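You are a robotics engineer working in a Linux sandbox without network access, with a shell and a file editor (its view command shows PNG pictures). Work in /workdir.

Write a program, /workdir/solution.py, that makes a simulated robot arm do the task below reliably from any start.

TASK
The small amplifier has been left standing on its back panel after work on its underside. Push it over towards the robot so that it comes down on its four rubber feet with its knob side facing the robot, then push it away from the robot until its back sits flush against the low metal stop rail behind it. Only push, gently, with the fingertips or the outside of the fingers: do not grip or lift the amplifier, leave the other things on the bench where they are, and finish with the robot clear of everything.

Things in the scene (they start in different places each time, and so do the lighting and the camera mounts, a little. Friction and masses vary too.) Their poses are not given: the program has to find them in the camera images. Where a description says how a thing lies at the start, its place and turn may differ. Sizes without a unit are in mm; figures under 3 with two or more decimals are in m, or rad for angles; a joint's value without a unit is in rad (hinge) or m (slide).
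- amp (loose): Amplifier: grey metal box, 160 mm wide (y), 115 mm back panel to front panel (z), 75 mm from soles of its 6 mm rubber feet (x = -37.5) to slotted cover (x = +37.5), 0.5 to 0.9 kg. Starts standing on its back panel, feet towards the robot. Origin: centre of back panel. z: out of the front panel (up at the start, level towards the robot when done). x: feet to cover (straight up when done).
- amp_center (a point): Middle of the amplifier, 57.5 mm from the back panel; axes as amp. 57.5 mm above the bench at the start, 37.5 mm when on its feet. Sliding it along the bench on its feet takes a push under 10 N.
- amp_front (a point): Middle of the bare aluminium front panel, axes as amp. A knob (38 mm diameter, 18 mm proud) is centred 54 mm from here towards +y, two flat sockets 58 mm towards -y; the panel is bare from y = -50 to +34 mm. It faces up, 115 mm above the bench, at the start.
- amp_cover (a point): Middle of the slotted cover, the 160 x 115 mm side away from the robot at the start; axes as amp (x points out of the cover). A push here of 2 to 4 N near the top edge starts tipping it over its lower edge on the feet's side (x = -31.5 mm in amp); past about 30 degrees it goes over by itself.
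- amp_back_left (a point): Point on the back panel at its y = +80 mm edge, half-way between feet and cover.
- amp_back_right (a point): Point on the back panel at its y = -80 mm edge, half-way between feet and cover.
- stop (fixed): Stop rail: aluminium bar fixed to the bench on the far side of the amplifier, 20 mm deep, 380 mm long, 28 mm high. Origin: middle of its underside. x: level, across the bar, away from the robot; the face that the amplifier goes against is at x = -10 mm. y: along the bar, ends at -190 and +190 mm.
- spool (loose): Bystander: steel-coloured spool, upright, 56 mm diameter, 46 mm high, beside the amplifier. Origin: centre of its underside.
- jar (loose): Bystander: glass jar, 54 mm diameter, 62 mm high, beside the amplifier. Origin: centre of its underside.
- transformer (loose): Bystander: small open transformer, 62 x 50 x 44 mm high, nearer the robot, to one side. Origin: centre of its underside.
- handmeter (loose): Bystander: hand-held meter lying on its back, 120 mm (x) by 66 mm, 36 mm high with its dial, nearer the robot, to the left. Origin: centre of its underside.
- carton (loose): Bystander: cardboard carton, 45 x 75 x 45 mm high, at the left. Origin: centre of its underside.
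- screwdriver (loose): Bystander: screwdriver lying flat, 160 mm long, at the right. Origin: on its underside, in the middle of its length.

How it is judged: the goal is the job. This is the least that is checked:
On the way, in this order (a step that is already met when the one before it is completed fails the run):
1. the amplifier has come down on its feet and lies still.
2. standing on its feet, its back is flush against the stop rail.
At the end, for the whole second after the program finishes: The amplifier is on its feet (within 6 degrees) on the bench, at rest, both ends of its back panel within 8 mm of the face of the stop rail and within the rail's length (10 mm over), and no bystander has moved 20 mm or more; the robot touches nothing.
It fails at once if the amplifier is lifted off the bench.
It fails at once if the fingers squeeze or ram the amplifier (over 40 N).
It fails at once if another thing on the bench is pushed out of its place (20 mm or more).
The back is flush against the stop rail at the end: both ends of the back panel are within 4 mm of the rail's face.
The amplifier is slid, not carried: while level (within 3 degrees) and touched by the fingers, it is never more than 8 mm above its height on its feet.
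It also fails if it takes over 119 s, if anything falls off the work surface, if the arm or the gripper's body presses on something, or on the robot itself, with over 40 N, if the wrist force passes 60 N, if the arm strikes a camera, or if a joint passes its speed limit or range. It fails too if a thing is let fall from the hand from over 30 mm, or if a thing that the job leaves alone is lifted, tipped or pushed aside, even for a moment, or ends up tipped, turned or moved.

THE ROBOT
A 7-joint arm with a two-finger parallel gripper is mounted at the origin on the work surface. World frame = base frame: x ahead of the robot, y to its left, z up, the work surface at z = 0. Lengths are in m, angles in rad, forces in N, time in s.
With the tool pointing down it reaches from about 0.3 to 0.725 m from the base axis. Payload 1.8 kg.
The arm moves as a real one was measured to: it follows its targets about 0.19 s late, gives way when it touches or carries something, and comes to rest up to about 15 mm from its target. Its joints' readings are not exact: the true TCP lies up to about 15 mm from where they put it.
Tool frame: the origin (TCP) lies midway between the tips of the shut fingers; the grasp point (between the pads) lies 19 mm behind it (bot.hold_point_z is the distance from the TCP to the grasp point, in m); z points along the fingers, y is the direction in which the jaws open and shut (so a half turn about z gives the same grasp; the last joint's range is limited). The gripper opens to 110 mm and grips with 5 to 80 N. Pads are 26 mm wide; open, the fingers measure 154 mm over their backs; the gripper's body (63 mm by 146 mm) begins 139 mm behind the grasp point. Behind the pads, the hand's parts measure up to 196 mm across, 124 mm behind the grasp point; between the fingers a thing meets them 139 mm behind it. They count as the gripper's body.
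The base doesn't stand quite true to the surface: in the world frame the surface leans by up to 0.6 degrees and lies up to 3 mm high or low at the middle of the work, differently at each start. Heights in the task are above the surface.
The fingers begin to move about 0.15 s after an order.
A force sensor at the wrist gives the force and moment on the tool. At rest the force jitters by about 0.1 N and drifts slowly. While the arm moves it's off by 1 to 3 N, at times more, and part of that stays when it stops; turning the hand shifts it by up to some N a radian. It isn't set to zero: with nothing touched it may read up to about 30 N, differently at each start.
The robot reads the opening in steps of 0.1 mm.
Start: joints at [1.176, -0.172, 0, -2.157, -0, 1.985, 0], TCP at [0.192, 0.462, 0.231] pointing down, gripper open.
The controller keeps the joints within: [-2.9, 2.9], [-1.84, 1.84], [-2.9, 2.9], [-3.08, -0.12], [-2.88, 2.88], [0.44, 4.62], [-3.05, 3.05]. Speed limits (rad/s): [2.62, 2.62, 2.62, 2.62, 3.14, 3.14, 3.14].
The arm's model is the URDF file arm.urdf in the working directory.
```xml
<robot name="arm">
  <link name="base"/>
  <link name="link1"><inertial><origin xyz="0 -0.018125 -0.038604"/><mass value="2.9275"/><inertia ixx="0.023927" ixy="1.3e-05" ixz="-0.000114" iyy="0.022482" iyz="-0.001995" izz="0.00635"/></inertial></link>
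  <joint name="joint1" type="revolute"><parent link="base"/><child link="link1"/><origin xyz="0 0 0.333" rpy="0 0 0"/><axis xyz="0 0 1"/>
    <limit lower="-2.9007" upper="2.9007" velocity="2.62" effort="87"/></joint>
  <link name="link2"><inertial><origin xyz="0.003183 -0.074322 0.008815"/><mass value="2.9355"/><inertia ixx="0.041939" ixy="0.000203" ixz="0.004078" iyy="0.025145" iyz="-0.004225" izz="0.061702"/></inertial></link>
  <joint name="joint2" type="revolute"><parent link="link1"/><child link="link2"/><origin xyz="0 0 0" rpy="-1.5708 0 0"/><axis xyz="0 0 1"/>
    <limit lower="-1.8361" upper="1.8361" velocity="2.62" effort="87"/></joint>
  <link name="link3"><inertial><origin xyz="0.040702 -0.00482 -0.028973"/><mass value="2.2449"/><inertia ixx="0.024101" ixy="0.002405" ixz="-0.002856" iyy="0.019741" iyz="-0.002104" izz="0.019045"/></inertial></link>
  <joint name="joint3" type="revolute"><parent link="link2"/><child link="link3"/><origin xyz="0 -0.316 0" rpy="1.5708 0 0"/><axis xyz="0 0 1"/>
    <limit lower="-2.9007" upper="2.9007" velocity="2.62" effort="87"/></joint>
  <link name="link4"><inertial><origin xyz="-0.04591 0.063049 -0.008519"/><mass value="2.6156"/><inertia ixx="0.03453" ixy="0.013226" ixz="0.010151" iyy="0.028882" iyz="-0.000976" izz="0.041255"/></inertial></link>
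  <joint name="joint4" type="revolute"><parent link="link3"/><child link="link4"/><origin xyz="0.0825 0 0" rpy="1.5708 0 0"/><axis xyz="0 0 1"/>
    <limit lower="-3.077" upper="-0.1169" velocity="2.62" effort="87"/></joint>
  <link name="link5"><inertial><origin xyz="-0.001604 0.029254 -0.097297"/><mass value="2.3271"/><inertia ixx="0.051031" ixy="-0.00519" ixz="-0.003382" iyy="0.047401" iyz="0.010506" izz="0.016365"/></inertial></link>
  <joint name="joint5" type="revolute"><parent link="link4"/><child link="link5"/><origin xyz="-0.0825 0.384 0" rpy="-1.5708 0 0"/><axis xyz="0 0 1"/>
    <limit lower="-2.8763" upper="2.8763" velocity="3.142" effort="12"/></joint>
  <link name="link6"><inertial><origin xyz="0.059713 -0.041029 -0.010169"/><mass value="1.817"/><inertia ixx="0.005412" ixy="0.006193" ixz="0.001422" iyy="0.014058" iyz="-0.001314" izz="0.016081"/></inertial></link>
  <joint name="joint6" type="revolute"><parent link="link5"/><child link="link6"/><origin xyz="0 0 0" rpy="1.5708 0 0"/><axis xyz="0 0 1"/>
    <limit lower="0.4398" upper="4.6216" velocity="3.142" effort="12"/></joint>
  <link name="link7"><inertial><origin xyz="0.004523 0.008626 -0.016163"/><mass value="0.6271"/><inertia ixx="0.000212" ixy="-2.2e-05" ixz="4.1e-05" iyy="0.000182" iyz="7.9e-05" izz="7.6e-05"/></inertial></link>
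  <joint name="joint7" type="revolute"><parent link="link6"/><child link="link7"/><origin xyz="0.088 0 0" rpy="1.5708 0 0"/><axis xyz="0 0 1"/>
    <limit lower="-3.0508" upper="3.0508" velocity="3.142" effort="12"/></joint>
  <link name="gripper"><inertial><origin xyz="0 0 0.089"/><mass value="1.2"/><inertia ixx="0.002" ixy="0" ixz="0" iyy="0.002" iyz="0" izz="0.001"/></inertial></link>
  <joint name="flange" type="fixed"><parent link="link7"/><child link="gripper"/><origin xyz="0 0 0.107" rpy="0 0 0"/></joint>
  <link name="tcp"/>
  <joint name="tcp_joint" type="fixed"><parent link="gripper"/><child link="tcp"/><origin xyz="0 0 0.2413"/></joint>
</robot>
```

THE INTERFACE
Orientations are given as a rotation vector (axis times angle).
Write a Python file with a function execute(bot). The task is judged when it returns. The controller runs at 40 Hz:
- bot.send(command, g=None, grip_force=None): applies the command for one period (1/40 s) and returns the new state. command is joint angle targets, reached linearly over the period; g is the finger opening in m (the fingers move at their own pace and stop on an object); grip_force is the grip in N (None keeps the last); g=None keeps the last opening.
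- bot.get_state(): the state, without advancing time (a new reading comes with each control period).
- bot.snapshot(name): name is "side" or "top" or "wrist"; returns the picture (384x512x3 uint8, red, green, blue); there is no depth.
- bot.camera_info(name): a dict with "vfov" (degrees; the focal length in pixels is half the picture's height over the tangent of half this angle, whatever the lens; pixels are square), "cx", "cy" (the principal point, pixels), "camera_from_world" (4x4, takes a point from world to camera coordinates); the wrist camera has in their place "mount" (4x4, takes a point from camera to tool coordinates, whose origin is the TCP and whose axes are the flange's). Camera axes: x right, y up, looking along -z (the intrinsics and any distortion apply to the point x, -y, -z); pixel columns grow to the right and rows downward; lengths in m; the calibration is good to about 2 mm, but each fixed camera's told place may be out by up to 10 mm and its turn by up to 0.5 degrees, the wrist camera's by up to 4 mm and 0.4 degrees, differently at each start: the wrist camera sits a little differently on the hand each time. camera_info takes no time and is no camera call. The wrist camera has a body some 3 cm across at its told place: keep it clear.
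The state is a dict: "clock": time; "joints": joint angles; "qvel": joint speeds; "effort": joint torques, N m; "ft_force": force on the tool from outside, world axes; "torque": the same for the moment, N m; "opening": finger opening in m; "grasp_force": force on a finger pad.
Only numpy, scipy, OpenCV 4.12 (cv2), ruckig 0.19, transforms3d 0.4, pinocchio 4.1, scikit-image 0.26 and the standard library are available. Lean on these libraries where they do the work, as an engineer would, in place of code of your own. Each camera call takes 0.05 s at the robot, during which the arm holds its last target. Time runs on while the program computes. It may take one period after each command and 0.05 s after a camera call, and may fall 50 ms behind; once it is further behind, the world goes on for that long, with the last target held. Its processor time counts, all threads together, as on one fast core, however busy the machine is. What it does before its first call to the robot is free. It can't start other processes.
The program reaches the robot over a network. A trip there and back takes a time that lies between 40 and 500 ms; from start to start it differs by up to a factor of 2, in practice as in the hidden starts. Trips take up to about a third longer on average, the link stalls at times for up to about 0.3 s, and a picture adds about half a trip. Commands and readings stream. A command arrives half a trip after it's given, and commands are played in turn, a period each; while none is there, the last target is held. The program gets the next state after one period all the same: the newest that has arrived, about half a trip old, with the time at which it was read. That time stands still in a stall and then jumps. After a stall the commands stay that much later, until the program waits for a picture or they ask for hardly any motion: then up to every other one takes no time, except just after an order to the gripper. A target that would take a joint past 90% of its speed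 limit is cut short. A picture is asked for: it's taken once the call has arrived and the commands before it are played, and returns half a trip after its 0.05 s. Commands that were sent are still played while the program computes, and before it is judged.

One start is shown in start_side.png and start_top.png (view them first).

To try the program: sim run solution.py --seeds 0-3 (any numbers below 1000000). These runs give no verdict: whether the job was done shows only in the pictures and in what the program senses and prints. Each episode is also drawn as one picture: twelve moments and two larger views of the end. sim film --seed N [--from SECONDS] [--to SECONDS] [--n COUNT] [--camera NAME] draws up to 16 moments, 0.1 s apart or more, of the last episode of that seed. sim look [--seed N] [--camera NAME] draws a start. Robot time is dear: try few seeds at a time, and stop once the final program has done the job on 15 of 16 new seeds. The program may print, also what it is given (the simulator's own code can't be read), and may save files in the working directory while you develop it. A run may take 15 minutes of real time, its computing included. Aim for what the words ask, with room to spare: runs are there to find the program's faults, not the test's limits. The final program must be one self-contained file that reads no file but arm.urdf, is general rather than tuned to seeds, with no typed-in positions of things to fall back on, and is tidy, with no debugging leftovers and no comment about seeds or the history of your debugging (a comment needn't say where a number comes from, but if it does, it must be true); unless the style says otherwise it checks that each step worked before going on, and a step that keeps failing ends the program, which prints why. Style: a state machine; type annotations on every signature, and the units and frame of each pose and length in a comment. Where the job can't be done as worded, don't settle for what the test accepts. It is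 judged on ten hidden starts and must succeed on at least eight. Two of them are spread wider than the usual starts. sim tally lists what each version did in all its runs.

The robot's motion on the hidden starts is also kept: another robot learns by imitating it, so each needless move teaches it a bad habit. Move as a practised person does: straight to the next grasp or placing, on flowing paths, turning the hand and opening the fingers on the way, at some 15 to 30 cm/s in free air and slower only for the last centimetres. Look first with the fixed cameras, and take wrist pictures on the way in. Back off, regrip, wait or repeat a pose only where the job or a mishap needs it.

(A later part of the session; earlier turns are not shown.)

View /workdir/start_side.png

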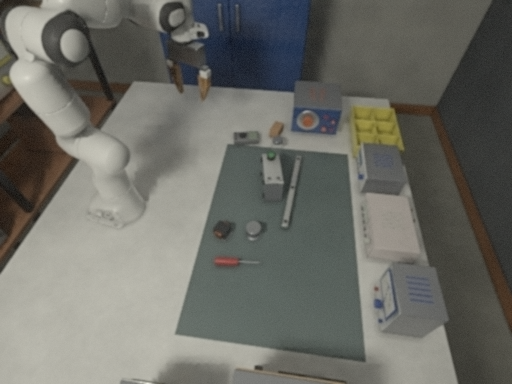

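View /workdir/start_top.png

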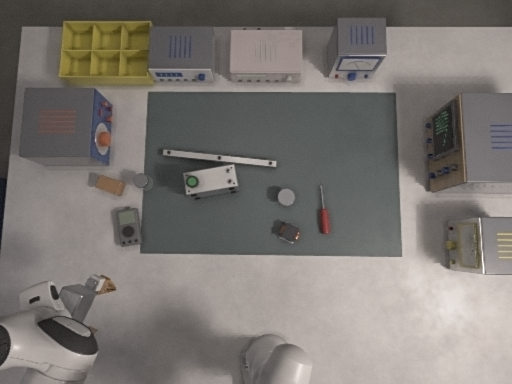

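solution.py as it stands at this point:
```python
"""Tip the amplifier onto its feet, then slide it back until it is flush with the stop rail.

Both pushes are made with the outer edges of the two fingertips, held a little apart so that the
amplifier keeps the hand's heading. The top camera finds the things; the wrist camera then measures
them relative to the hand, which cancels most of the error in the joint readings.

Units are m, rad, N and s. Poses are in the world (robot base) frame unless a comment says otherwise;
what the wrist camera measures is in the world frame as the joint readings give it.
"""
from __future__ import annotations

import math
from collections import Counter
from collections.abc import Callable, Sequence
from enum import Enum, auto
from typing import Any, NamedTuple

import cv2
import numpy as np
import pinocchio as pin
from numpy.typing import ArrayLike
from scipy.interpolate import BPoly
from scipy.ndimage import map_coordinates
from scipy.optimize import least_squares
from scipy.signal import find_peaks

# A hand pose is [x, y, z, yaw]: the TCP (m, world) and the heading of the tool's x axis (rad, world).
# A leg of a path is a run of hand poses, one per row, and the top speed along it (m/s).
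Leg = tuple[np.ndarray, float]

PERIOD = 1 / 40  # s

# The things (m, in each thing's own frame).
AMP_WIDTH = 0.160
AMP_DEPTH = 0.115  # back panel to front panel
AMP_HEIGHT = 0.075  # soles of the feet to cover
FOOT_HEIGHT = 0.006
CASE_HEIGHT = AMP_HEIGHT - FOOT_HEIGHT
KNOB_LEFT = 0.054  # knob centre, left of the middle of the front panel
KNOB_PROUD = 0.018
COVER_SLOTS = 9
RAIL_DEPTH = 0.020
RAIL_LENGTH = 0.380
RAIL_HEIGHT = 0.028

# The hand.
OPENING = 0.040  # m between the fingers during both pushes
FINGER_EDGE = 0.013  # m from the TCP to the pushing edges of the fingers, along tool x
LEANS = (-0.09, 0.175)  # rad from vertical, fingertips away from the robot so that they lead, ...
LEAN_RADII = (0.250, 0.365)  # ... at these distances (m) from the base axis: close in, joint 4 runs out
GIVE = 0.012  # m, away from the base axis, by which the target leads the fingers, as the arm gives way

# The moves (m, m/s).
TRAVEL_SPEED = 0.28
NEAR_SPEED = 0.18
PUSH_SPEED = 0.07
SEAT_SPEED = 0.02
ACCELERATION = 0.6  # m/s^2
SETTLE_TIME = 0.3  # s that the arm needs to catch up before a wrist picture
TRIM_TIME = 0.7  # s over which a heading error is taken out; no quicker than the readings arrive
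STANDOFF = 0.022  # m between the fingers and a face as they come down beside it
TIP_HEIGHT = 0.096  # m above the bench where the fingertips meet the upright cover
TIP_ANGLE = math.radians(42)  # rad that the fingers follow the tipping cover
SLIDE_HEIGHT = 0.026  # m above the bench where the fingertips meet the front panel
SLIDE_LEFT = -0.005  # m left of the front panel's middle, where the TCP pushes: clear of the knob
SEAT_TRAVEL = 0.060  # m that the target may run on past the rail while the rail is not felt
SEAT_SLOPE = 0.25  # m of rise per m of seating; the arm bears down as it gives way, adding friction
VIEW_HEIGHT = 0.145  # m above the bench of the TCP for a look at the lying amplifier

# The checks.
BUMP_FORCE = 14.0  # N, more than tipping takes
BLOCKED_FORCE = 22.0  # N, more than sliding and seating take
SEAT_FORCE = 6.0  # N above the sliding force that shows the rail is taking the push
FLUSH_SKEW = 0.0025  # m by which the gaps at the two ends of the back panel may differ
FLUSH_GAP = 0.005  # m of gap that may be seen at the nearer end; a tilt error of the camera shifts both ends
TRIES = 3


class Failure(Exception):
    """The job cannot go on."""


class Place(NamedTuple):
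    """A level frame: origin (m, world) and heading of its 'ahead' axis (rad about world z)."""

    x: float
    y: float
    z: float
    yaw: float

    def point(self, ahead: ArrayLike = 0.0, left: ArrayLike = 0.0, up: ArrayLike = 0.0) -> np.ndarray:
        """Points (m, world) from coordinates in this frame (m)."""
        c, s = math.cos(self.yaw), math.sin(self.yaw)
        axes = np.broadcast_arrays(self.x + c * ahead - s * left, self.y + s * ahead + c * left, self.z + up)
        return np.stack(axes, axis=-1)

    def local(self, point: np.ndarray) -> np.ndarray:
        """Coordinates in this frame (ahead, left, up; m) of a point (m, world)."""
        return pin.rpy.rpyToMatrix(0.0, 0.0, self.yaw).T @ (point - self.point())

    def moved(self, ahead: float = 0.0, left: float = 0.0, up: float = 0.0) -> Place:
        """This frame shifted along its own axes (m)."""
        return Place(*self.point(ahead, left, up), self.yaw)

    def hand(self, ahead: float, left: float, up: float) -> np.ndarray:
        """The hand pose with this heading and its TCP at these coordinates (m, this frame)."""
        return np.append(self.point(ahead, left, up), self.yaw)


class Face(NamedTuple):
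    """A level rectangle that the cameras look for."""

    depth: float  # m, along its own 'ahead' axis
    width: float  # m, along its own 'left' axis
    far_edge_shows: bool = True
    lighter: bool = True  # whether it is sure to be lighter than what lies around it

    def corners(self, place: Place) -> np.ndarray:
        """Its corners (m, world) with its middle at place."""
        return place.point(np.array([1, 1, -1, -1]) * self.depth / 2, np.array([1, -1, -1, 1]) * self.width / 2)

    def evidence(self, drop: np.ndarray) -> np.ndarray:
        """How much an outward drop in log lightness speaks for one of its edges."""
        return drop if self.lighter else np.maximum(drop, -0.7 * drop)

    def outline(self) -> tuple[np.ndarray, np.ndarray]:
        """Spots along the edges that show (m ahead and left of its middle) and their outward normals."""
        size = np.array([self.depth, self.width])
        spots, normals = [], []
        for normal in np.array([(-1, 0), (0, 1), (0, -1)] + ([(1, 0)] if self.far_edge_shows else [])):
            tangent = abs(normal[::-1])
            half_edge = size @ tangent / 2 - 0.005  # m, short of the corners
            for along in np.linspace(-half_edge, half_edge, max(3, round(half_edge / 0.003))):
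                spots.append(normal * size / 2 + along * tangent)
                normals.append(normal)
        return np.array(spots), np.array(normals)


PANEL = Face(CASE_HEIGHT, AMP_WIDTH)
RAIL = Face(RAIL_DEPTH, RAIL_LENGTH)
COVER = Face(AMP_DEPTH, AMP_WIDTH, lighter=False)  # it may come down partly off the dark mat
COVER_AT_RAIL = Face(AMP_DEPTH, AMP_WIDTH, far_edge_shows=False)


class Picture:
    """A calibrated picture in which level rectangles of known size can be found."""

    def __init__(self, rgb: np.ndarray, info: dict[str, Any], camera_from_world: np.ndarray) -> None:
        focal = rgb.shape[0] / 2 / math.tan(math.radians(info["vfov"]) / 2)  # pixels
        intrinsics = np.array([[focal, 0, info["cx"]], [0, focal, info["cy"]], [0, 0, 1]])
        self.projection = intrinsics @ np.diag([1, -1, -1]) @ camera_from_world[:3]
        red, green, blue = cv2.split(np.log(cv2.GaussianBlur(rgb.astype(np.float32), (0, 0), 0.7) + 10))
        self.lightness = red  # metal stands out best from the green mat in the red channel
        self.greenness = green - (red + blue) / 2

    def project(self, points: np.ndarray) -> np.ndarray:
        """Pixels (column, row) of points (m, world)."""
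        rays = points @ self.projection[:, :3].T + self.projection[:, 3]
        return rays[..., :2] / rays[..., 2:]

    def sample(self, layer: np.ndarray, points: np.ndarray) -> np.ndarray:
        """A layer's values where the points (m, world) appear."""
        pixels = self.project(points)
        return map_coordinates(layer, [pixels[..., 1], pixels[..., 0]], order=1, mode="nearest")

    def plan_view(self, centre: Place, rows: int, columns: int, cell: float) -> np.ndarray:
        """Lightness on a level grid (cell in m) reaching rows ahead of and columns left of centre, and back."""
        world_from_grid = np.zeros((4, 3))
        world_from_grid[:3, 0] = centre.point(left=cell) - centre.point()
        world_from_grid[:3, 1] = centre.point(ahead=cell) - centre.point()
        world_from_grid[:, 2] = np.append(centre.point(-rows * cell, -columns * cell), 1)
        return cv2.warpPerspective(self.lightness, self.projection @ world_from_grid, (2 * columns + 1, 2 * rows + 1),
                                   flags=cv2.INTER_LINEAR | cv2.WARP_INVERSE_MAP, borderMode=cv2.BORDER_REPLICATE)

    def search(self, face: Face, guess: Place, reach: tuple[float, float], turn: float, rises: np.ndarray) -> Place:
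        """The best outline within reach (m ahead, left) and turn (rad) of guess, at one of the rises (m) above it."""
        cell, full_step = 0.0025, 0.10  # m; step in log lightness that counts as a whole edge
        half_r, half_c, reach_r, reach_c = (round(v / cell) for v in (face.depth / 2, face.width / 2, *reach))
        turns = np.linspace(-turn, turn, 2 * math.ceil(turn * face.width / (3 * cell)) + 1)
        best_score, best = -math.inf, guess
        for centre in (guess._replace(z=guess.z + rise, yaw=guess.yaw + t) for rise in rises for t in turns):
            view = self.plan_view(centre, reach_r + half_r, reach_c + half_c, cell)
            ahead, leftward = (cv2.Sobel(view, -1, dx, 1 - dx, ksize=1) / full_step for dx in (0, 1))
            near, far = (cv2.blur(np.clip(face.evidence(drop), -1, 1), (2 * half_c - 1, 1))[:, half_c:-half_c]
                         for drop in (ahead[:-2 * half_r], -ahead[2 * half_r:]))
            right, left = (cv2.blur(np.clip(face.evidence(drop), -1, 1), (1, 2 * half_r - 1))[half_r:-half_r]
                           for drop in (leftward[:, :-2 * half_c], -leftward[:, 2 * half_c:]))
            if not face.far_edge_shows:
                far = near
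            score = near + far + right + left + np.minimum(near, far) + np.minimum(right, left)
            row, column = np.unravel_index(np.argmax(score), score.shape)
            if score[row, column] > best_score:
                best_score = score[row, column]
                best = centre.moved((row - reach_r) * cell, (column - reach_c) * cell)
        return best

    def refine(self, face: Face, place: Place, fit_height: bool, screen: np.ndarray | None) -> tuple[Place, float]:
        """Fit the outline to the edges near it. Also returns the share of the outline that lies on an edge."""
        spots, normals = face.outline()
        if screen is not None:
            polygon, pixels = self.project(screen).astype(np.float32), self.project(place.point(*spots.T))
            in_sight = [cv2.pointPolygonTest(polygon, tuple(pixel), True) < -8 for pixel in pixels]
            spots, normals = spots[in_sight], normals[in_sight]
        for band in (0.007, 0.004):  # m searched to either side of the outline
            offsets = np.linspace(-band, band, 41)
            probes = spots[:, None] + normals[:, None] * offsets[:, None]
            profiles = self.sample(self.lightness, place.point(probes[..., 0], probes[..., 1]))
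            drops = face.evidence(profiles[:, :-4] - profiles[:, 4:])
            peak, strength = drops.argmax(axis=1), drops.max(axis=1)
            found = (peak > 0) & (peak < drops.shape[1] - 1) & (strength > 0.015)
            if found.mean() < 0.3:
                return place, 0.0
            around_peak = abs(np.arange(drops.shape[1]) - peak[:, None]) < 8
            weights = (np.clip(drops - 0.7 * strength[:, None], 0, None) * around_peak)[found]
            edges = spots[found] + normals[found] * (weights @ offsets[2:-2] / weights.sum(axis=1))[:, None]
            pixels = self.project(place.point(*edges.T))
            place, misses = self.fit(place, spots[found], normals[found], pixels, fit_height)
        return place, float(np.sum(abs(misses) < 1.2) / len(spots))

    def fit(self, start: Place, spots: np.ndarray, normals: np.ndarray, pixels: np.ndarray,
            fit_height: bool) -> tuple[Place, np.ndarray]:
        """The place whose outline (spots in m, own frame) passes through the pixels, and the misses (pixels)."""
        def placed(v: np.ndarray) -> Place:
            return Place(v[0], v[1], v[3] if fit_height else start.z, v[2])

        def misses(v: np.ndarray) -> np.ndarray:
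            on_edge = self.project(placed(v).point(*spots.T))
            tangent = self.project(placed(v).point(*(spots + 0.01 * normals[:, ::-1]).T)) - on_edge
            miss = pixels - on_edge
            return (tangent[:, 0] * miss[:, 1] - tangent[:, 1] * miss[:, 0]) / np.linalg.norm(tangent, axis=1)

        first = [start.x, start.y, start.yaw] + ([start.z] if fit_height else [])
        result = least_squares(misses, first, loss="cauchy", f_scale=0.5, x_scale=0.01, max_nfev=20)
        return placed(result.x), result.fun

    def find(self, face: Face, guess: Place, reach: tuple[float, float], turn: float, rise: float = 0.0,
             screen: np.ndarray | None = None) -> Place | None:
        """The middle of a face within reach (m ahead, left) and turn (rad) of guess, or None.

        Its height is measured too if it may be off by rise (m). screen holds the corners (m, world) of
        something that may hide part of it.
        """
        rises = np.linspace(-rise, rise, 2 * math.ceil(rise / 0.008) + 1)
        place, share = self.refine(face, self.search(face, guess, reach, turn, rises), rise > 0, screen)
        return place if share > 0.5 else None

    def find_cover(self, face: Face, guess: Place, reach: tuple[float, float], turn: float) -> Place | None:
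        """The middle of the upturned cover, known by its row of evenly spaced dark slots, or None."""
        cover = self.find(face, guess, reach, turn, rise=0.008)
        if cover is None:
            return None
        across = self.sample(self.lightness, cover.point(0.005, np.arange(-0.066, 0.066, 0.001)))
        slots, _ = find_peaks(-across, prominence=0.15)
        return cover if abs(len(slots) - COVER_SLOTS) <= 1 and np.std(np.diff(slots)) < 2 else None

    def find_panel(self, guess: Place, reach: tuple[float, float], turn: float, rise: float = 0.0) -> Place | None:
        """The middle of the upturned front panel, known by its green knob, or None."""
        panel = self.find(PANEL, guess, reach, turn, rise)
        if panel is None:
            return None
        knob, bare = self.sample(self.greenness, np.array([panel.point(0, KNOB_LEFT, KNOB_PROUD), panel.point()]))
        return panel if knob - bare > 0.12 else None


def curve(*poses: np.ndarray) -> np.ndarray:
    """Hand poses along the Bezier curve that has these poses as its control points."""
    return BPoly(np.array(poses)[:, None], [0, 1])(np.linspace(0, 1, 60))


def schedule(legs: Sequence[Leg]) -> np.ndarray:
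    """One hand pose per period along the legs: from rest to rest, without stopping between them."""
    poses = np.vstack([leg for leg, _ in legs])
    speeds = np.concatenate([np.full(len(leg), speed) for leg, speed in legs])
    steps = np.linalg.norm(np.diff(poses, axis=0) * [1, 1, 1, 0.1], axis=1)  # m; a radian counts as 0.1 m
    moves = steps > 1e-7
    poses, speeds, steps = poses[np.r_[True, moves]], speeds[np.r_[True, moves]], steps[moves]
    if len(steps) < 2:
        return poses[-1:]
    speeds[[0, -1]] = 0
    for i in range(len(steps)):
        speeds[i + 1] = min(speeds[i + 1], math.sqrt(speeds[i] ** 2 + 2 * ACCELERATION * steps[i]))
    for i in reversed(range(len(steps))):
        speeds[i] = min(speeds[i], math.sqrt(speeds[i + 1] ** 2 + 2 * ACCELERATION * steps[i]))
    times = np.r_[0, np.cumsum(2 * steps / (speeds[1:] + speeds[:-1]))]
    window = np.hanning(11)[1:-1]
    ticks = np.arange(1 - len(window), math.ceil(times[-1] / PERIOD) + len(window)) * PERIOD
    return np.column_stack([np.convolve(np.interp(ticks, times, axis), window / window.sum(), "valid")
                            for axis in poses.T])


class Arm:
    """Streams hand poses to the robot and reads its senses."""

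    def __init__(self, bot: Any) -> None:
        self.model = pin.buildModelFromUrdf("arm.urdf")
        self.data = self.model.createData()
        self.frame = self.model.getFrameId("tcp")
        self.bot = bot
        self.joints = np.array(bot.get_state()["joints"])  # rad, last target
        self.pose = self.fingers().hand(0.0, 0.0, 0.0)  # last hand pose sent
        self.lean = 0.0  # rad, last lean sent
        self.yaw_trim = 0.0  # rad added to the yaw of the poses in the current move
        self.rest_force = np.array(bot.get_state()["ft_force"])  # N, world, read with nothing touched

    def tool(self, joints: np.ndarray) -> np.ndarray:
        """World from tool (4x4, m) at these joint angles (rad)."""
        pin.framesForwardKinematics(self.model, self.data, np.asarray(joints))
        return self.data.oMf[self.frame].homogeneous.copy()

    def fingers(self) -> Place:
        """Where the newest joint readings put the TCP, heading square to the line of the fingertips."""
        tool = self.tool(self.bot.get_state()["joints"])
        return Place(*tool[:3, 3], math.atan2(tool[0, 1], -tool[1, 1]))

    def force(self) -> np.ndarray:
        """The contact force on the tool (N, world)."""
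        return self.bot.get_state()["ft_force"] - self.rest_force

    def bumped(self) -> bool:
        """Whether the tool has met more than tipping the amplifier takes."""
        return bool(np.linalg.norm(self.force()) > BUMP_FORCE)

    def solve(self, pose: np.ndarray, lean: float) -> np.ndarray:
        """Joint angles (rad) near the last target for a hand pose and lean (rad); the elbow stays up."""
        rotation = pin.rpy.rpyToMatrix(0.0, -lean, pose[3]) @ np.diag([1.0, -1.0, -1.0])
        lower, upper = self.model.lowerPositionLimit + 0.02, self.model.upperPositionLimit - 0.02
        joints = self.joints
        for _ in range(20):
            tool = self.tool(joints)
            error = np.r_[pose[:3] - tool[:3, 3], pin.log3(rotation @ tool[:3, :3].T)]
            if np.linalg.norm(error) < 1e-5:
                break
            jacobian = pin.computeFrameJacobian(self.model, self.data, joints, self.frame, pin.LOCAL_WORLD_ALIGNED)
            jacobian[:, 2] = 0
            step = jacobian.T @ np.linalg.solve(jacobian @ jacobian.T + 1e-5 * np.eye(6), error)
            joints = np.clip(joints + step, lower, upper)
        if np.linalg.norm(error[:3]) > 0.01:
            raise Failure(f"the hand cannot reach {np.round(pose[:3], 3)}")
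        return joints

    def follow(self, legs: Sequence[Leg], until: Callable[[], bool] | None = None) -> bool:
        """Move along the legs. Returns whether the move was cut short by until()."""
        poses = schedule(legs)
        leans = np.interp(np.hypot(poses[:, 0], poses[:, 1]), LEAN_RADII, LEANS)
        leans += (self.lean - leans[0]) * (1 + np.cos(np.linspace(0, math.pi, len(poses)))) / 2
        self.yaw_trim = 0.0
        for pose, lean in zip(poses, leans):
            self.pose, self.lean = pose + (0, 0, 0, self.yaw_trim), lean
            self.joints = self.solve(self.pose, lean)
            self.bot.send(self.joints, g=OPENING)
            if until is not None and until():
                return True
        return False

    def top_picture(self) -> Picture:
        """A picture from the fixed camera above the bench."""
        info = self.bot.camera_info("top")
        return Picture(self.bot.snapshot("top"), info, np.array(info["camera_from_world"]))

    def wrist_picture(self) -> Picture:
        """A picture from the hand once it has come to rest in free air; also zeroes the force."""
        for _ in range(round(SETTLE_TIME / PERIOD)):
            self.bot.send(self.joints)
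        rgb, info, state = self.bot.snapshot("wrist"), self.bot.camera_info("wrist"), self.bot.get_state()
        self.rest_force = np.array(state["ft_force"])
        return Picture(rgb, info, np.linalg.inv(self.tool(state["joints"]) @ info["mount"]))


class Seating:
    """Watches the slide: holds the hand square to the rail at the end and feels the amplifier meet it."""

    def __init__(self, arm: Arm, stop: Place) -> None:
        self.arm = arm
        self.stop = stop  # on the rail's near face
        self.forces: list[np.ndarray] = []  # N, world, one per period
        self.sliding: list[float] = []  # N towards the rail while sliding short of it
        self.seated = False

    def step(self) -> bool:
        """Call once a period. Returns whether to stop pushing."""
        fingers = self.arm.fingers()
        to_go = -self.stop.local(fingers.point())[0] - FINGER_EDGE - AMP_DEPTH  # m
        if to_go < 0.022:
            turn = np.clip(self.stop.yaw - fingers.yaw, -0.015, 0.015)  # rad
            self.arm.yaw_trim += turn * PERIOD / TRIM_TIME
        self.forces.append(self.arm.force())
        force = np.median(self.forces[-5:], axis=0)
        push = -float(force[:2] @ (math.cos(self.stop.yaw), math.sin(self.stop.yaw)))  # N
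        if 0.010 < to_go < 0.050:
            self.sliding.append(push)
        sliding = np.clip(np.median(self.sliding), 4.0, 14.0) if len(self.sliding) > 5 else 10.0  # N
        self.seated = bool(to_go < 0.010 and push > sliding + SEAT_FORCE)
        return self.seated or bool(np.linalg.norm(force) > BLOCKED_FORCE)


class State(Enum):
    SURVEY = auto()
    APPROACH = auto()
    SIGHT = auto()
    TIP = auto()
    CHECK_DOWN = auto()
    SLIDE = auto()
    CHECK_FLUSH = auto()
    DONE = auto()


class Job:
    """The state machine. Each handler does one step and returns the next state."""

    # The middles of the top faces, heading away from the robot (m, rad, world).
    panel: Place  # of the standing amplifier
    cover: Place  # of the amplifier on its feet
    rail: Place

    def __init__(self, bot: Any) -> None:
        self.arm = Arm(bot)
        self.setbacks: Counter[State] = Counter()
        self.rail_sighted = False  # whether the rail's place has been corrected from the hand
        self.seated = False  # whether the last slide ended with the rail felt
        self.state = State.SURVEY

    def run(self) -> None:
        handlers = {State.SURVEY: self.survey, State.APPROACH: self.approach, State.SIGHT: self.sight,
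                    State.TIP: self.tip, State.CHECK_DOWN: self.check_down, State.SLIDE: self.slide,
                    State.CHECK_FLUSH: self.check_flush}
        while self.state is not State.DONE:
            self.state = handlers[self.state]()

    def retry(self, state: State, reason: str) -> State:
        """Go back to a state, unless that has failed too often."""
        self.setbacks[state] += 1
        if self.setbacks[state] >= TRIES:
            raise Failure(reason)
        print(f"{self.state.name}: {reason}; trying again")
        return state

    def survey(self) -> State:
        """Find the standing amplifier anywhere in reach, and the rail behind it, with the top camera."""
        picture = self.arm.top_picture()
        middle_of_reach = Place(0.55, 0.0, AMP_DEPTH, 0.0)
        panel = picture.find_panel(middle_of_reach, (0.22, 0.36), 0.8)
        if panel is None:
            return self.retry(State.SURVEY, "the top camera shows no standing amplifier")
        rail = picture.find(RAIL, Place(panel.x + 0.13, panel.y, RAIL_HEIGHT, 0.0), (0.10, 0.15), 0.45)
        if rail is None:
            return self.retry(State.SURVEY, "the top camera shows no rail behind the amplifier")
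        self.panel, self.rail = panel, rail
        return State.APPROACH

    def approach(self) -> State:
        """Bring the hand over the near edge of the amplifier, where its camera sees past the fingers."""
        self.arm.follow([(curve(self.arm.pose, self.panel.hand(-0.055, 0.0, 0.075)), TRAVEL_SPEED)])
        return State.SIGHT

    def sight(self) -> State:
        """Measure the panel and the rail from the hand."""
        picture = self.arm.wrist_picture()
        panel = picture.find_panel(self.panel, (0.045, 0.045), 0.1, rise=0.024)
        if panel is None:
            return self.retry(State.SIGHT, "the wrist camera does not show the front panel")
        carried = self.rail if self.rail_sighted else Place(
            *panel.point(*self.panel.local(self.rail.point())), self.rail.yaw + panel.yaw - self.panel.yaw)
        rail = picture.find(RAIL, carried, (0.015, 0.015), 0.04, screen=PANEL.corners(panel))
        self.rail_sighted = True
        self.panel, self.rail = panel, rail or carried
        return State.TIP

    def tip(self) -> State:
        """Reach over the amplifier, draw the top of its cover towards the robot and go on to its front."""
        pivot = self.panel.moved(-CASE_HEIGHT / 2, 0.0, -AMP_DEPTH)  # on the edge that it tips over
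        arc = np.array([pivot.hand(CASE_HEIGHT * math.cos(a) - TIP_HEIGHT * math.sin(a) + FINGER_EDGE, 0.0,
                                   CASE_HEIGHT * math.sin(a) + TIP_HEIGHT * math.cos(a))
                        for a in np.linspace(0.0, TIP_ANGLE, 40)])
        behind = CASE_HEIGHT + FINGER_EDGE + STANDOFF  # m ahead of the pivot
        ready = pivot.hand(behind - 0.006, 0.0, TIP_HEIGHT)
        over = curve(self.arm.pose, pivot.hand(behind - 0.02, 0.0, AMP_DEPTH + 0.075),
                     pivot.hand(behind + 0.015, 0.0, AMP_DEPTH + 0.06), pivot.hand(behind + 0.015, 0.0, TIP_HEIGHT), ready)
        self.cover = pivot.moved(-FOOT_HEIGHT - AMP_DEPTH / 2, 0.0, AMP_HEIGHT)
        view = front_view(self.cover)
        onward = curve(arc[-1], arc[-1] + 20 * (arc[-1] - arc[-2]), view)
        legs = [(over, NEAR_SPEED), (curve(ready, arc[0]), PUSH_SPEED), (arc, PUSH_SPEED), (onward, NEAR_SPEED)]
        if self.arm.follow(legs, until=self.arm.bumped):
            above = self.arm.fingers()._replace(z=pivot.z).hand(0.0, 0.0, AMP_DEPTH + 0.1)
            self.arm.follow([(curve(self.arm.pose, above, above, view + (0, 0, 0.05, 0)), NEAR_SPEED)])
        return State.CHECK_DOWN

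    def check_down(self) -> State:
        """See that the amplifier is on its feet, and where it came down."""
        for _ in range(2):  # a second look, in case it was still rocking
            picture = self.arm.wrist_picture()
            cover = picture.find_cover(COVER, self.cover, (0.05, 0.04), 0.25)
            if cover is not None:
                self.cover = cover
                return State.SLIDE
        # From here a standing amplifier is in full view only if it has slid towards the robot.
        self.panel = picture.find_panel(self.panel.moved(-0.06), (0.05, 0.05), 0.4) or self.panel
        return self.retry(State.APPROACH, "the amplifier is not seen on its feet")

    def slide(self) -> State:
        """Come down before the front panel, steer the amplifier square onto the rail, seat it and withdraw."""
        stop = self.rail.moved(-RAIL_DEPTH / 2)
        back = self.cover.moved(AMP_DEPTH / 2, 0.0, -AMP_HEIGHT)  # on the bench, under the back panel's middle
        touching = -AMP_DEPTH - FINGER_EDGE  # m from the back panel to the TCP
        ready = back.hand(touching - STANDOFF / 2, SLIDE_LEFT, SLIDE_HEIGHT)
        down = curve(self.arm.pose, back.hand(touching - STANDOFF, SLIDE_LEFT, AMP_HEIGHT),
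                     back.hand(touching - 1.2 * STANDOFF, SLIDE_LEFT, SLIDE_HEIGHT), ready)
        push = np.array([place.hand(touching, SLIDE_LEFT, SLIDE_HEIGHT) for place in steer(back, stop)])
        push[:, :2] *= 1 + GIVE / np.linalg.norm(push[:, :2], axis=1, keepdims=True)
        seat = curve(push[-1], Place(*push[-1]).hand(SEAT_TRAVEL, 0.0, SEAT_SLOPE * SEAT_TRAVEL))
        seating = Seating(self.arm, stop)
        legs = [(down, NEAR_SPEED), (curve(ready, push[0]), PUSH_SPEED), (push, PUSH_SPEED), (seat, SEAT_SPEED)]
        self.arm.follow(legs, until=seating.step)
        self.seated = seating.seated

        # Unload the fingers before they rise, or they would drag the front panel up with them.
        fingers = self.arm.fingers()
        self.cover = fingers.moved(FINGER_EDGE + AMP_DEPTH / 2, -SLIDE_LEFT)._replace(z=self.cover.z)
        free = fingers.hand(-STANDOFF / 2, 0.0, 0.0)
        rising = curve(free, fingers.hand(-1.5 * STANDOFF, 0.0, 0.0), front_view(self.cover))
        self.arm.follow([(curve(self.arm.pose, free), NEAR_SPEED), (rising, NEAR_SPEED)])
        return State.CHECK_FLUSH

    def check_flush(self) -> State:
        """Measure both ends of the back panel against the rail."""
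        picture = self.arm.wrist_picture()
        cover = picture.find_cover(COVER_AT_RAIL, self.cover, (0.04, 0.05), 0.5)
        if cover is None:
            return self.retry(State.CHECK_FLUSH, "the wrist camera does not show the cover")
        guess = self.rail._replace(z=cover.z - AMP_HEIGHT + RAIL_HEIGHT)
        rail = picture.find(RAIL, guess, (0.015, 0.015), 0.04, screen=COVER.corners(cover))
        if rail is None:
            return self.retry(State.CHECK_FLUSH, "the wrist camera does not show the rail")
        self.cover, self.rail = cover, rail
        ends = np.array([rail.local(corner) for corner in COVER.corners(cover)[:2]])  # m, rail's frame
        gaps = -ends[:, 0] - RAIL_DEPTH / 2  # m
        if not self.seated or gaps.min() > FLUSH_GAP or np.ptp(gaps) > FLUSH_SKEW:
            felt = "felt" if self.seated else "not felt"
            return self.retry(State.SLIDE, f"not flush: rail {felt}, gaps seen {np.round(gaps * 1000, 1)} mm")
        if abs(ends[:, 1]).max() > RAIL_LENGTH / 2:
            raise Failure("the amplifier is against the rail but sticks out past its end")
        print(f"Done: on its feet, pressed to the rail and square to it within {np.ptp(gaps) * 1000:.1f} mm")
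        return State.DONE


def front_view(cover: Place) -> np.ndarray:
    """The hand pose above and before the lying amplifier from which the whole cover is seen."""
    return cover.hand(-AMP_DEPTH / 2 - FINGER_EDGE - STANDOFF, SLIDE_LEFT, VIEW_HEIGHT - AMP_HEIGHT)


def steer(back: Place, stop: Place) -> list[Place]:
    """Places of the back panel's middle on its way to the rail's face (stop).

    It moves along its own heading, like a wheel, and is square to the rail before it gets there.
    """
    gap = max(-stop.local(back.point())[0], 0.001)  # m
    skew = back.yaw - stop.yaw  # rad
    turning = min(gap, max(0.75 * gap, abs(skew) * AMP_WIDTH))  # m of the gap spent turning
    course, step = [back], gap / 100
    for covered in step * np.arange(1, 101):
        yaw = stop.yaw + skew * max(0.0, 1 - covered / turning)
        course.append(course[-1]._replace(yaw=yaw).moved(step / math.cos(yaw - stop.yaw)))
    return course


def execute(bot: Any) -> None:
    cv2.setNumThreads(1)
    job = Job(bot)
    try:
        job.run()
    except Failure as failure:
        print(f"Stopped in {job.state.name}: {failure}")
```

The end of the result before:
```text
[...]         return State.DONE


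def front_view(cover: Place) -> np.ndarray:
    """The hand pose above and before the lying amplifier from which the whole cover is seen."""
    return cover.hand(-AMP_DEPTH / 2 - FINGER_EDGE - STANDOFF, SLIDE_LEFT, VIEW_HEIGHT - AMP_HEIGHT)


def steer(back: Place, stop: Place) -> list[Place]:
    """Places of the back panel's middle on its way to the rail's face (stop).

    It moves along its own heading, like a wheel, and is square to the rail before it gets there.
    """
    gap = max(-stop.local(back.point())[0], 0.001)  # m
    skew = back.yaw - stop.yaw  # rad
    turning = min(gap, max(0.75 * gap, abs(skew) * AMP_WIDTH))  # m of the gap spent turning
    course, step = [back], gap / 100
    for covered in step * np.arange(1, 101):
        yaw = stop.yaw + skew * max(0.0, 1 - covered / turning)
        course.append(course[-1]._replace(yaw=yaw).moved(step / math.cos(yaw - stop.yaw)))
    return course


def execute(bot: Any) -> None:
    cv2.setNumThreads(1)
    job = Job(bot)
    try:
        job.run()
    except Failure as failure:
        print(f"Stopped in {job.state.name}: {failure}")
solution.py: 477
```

```bash
cd /workdir; cat > dev/ed7.py <<'E'
s=open('solution.py').read()
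def rep(a,b,n=1):
    global s
    assert s.count(a)==n,(a,s.count(a)); s=s.replace(a,b)
rep("no quicker than the readings arrive","slowly, since the readings come late")
rep('''                     pivot.hand(behind + 0.015, 0.0, AMP_DEPTH + 0.06), pivot.hand(behind + 0.015, 0.0, TIP_HEIGHT), ready)''','''                     pivot.hand(behind + 0.015, 0.0, AMP_DEPTH + 0.06),
                     pivot.hand(behind + 0.015, 0.0, TIP_HEIGHT), ready)''')
rep("Place(0.55, 0.0, AMP_DEPTH, 0.0)\n","Place(0.55, 0.0, AMP_DEPTH, 0.0)  # m, world; only centres the search\n")
rep("(0.045, 0.045), 0.1","(0.055, 0.055), 0.1")
rep("        carried = self.rail if","        # The first time, the rail is carried along with the correction to the panel's place.\n        carried = self.rail if")
rep("        behind = CASE_HEIGHT","        # Hand poses (world) from lengths in the pivot's frame (m): over the top, round the arc, on to the front.\n        behind = CASE_HEIGHT")
rep("        ready = back.hand(","        # Hand poses (world) from lengths in the back panel's frame (m): down, along the course, into the rail.\n        ready = back.hand(")
rep("        stop = self.rail.moved(-RAIL_DEPTH / 2)\n","        stop = self.rail.moved(-RAIL_DEPTH / 2)  # on the rail's near face\n")
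rep("        self.cover = pivot.moved(-FOOT_HEIGHT - AMP_DEPTH / 2, 0.0, AMP_HEIGHT)\n","        self.cover = pivot.moved(-FOOT_HEIGHT - AMP_DEPTH / 2, 0.0, AMP_HEIGHT)  # where it should come down\n")
rep('"""Its corners (m, world) with its middle at place."""','"""Its corners (m, world), the far two first, with its middle at place."""')
open('solution.py','w').write(s)
E
python dev/ed7.py; awk 'length>120{print FILENAME": "FNR}' solution.py
cat solution.py dev/fault.py dev/rec.py > dev/trial.py; sim run dev/trial.py --seeds 113; sim run solution.py --seeds 1000-1007 | tee dev/f1.txt
```

```text
seed 113: ran (31.41 s, 0.24 s of it while the program computed)
  peaks (forces smoothed over 0.04 s; joint_speed as a share of its limit): {'wrist_N': 24.62, 'joint_speed': 0.29}
  printed:
    CHECK_DOWN: the amplifier is not seen on its feet; trying again
    CHECK_FLUSH: not flush: rail not felt, gaps seen [ 2.7 20.4] mm; trying again
    Done: on its feet, pressed to the rail and square to it within 1.1 mm
    rec 174631866
seed 113 drawn, picture: /workdir/pics/film_18_113.png
1 run
seed 1000: ran (17.37 s, 0.14 s of it while the program computed)
  peaks (forces smoothed over 0.04 s; joint_speed as a share of its limit): {'wrist_N': 13.92, 'joint_speed': 0.25}
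  printed:
    Done: on its feet, pressed to the rail and square to it within 0.6 mm
seed 1001: ran (17.44 s, 0.14 s of it while the program computed)
  peaks (forces smoothed over 0.04 s; joint_speed as a share of its limit): {'wrist_N': 13.17, 'joint_speed': 0.25}
  printed:
    Done: on its feet, pressed to the rail and square to it within 1.1 mm
seed 1002: ran (17.65 s, 0.15 s of it while the program computed)
  peaks (forces smoothed over 0.04 s; joint_speed as a share of its limit): {'wrist_N': 15.66, 'joint_speed': 0.28}
  printed:
    Done: on its feet, pressed to the rail and square to it within 0.6 mm
seed 1003: ran (18.21 s, 0.12 s of it while the program computed)
  peaks (forces smoothed over 0.04 s; joint_speed as a share of its limit): {'wrist_N': 18.0, 'joint_speed': 0.27}
  printed:
    Done: on its feet, pressed to the rail and square to it within 0.2 mm
seed 1004: ran (17.74 s, 0.34 s of it while the program computed)
  peaks (forces smoothed over 0.04 s; joint_speed as a share of its limit): {'wrist_N': 15.59, 'joint_speed': 0.25}
  printed:
    Done: on its feet, pressed to the rail and square to it within 0.6 mm
seed 1005: ran (16.62 s, 0.26 s of it while the program computed)
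  peaks (forces smoothed over 0.04 s; joint_speed as a share of its limit): {'wrist_N': 15.0, 'joint_speed': 0.28}
  printed:
    Done: on its feet, pressed to the rail and square to it within 0.5 mm
seed 1006: ran (17.97 s, 0.07 s of it while the program computed)
  peaks (forces smoothed over 0.04 s; joint_speed as a share of its limit): {'wrist_N': 15.0, 'joint_speed': 0.25}
  printed:
    Done: on its feet, pressed to the rail and square to it within 1.1 mm
seed 1007: ran (17.7 s, 0.05 s of it while the program computed)
  peaks (forces smoothed over 0.04 s; joint_speed as a share of its limit): {'wrist_N': 20.65, 'joint_speed': 0.21}
  printed:
    Done: on its feet, pressed to the rail and square to it within 0.1 mm
seed 1000 drawn, picture: /workdir/pics/film_26_1000.png
seed 1001 drawn, picture: /workdir/pics/film_26_1001.png
seed 1002 drawn, picture: /workdir/pics/film_26_1002.png
seed 1003 drawn, picture: /workdir/pics/film_26_1003.png
seed 1004 drawn, picture: /workdir/pics/film_26_1004.png
seed 1005 drawn, picture: /workdir/pics/film_26_1005.png
seed 1006 drawn, picture: /workdir/pics/film_26_1006.png
seed 1007 drawn, picture: /workdir/pics/film_26_1007.png
8 run
```

```bash
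cd /workdir; sim film --seed 1007 --from 6 --to 16 --n 16 --camera side | tee dev/o.txt; cp $(grep -o '/workdir/pics/.*png' dev/o.txt) pics/fs.png;  sim film --seed 1007 --from 6 --to 16 --n 16 --camera wrist | tee dev/o.txt; cp $(grep -o '/workdir/pics/.*png' dev/o.txt) pics/fw.png
```

View /workdir/pics/fs.png

View /workdir/pics/fw.png

```text
picture: /workdir/pics/part_0_1007.png
picture: /workdir/pics/part_1_1007.png
```

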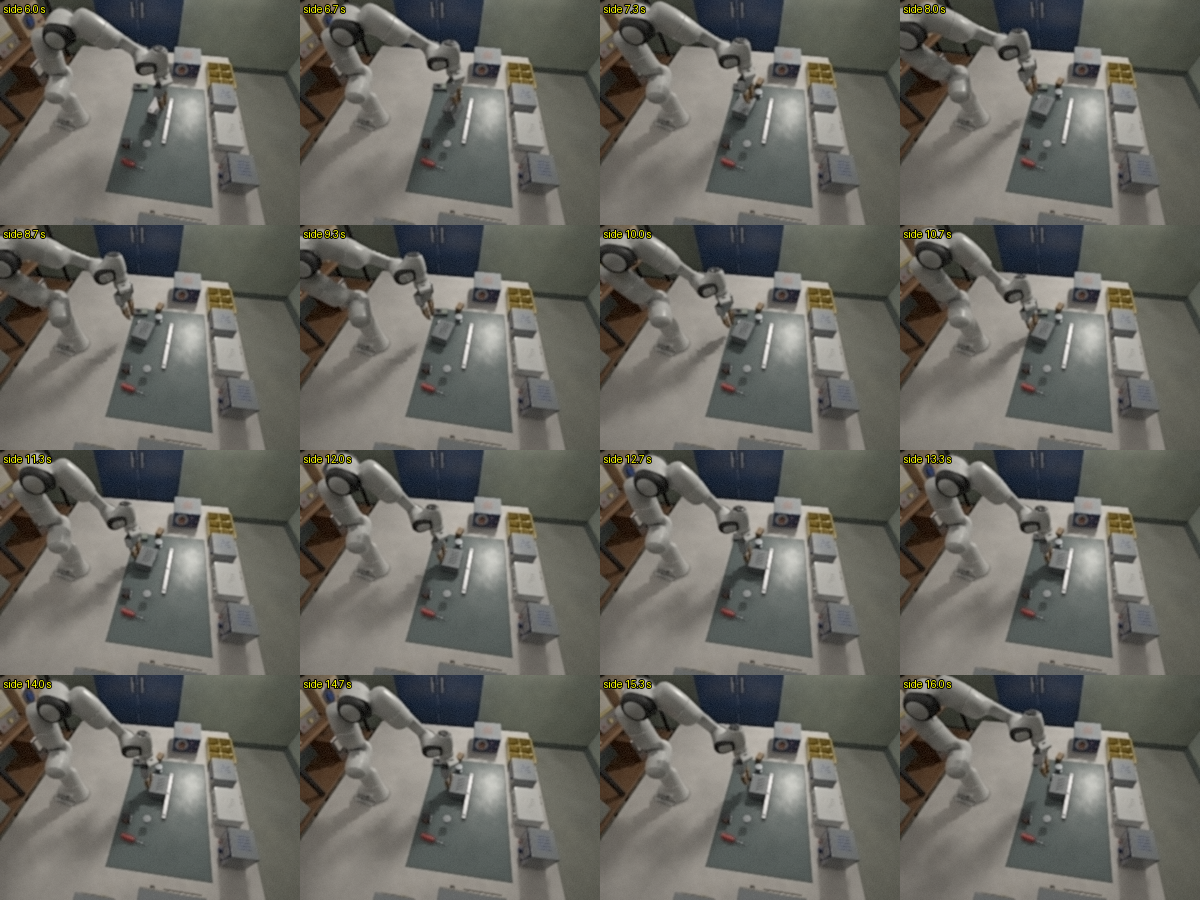

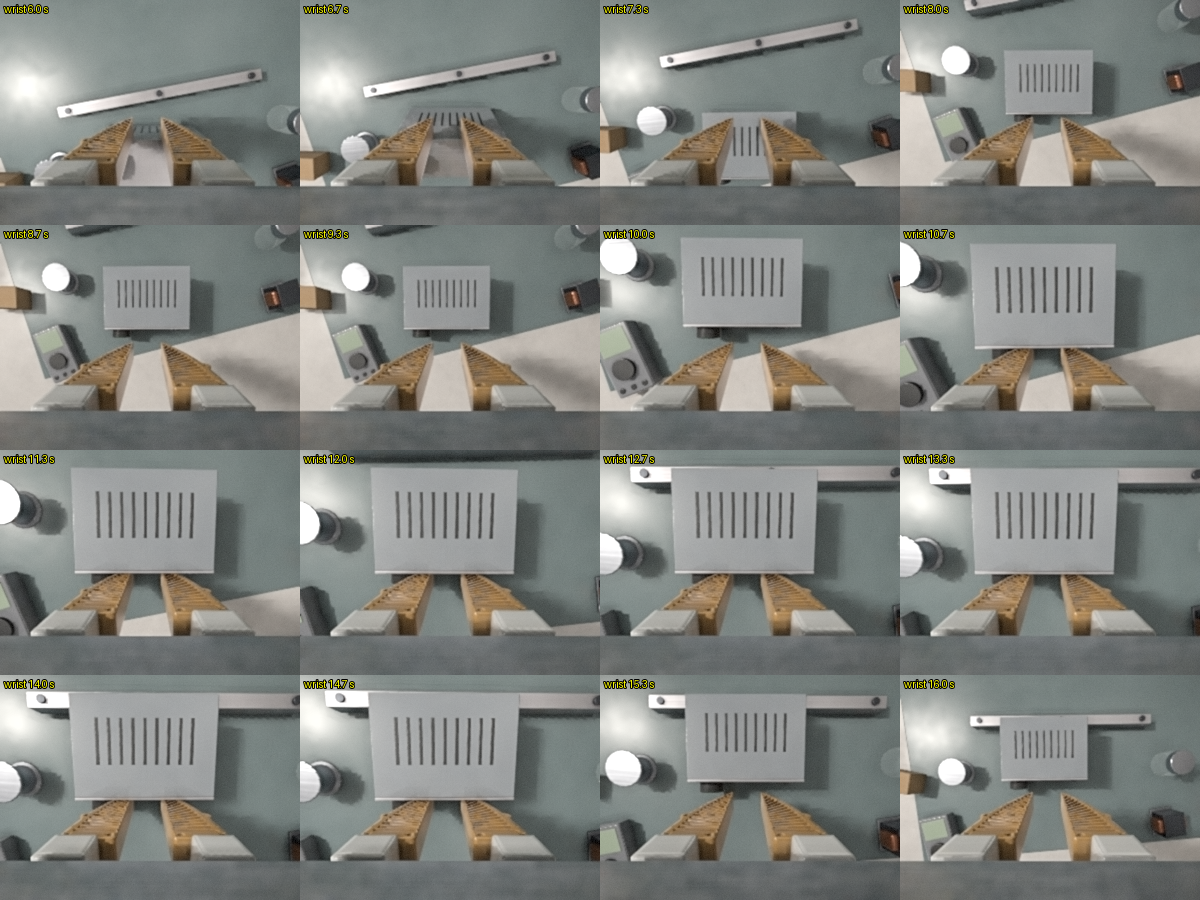

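```bash
cd /workdir; sim run solution.py --seeds 1008-1015 | tee dev/f2.txt | grep -v drawn; sim tally; python - <<'E'
import cv2,numpy as np,re
fs=re.findall(r'/workdir/pics/\S+png',open('dev/f1.txt').read()+open('dev/f2.txt').read())
ims=[cv2.imread(f)[675:675+300,70:550] for f in fs]
cv2.imwrite('pics/end.png',np.vstack([np.hstack(ims[i:i+4]) for i in range(0,16,4)]))
E
```

View /workdir/pics/end.png

```text
seed 1008: ran (16.42 s, 0.22 s of it while the program computed)
  peaks (forces smoothed over 0.04 s; joint_speed as a share of its limit): {'wrist_N': 16.75, 'joint_speed': 0.21}
  printed:
    Done: on its feet, pressed to the rail and square to it within 0.4 mm
seed 1009: ran (16.77 s, 0.11 s of it while the program computed)
  peaks (forces smoothed over 0.04 s; joint_speed as a share of its limit): {'wrist_N': 15.2, 'joint_speed': 0.26}
  printed:
    Done: on its feet, pressed to the rail and square to it within 1.1 mm
seed 1010: ran (17.01 s, 0.2 s of it while the program computed)
  peaks (forces smoothed over 0.04 s; joint_speed as a share of its limit): {'wrist_N': 16.66, 'joint_speed': 0.28}
  printed:
    Done: on its feet, pressed to the rail and square to it within 1.0 mm
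seed 1011: ran (17.18 s, 0.09 s of it while the program computed)
  peaks (forces smoothed over 0.04 s; joint_speed as a share of its limit): {'wrist_N': 13.84, 'joint_speed': 0.24}
  printed:
    Done: on its feet, pressed to the rail and square to it within 0.1 mm
seed 1012: ran (18.56 s, 0.08 s of it while the program computed)
  peaks (forces smoothed over 0.04 s; joint_speed as a share of its limit): {'wrist_N': 17.24, 'joint_speed': 0.24}
  printed:
    Done: on its feet, pressed to the rail and square to it within 0.9 mm
seed 1013: ran (18.34 s, 0.21 s of it while the program computed)
  peaks (forces smoothed over 0.04 s; joint_speed as a share of its limit): {'wrist_N': 16.33, 'joint_speed': 0.28}
  printed:
    Done: on its feet, pressed to the rail and square to it within 0.3 mm
seed 1014: ran (16.91 s, 0.09 s of it while the program computed)
  peaks (forces smoothed over 0.04 s; joint_speed as a share of its limit): {'wrist_N': 14.96, 'joint_speed': 0.24}
  printed:
    Done: on its feet, pressed to the rail and square to it within 0.2 mm
seed 1015: ran (17.61 s, 0.12 s of it while the program computed)
  peaks (forces smoothed over 0.04 s; joint_speed as a share of its limit): {'wrist_N': 15.27, 'joint_speed': 0.3}
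  printed:
    Done: on its feet, pressed to the rail and square to it within 0.1 mm
8 run
version 1, dev/probe0.py: 2 runs, on seeds 0-1; peak wrist force 0 N, highest fall 0 mm, largest shift of a thing to be left alone 0 mm
version 2, dev/probe1.py: 1 runs, on seeds 0; peak wrist force 22 N, highest fall 0 mm, largest shift of a thing to be left alone 0 mm
version 3, dev/trial.py: 3 runs, on seeds 0-2; peak wrist force 17 N, highest fall 2 mm, largest shift of a thing to be left alone 0 mm
version 4, dev/trial.py: 4 runs, on seeds 0,9,13,16; peak wrist force 15 N, highest fall 2 mm, largest shift of a thing to be left alone 0 mm
version 5, dev/trial.py: 5 runs, on seeds 0,9,11,20,25; peak wrist force 18 N, highest fall 1 mm, largest shift of a thing to be left alone 0 mm
version 6, dev/trial.py: 2 runs, on seeds 113,150; peak wrist force 24 N, highest fall 1 mm, largest shift of a thing to be left alone 0 mm
version 7, dev/trial.py: 1 runs, on seeds 113; peak wrist force 25 N, highest fall 0 mm, largest shift of a thing to be left alone 0 mm
version 8, solution.py as it stands: 16 runs, on seeds 1000-1015; peak wrist force 21 N, highest fall 2 mm, largest shift of a thing to be left alone 0 mm
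```

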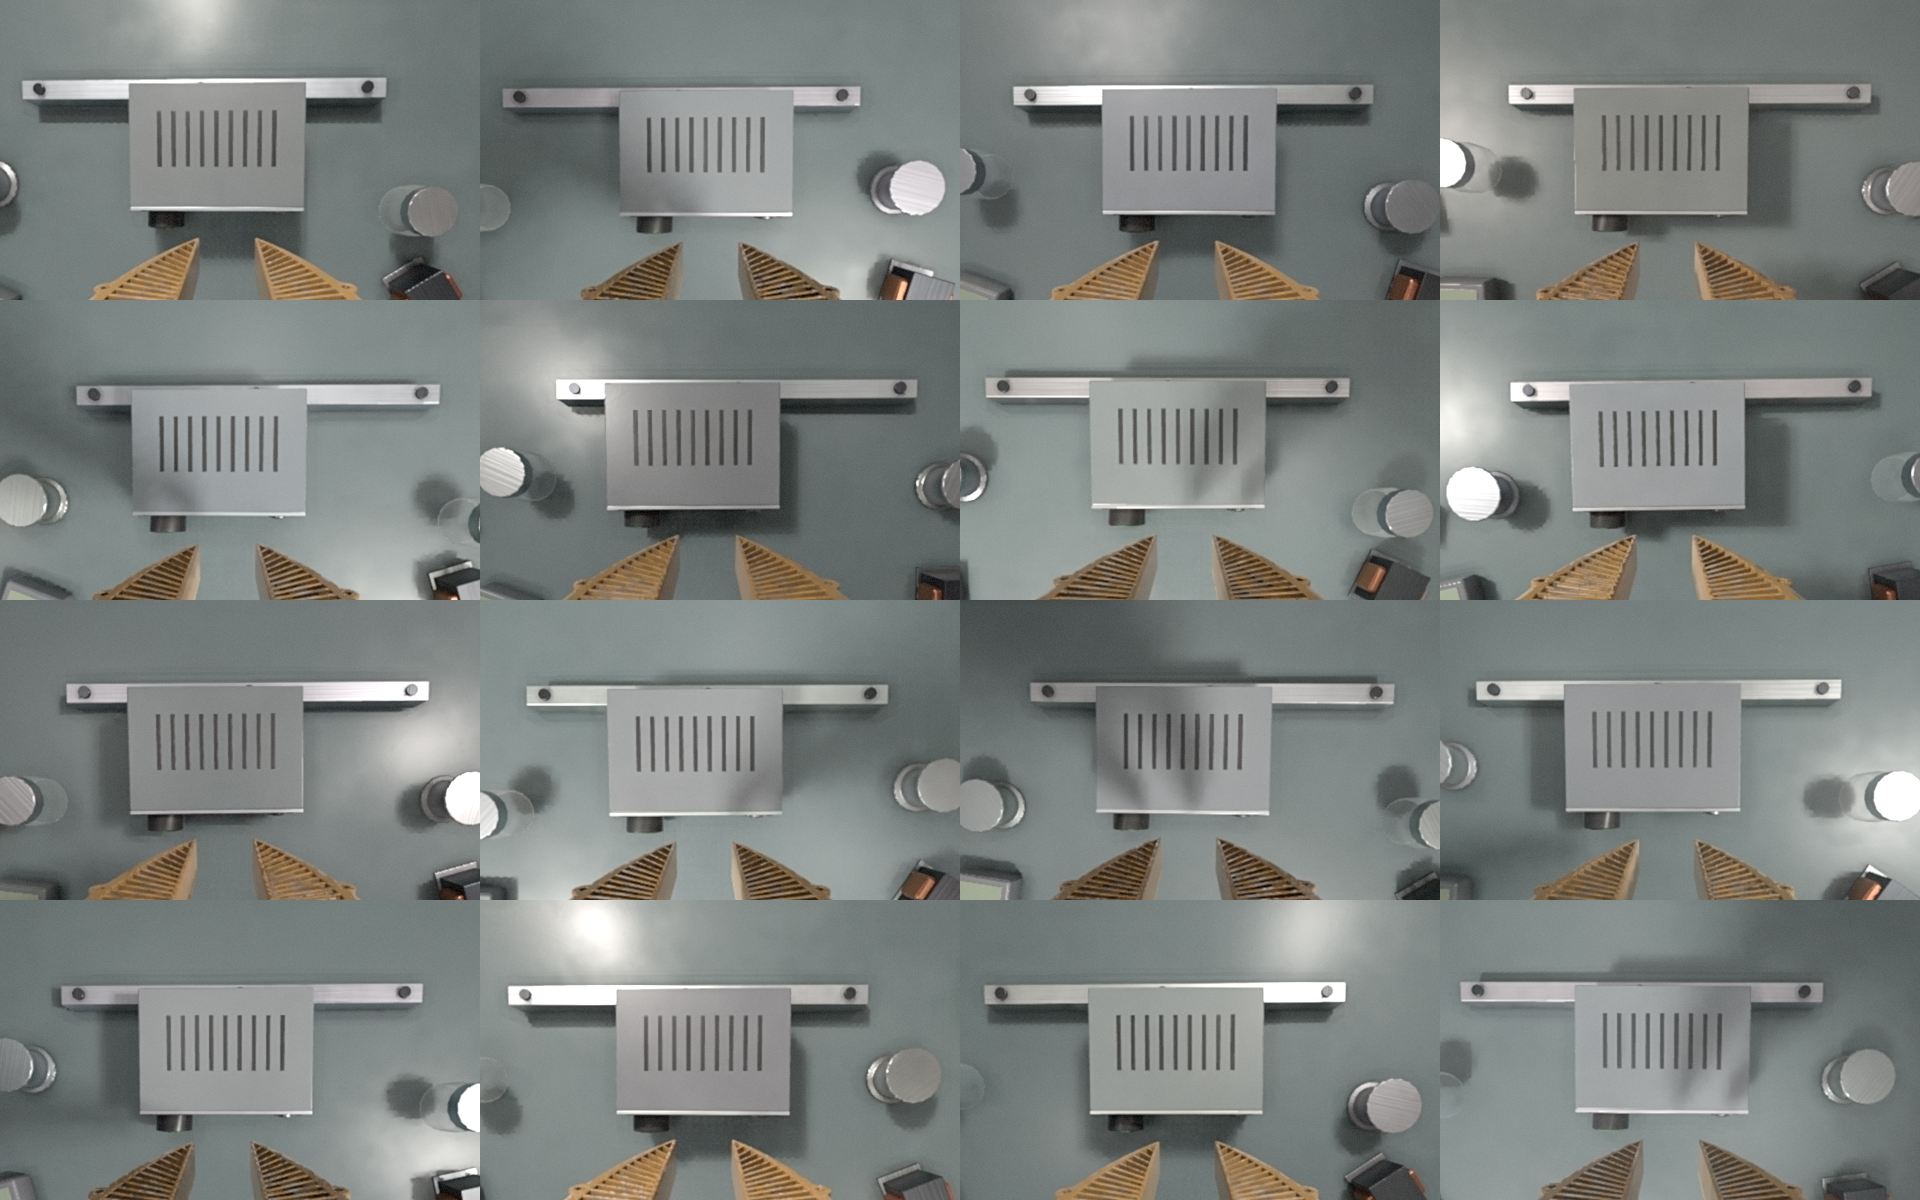

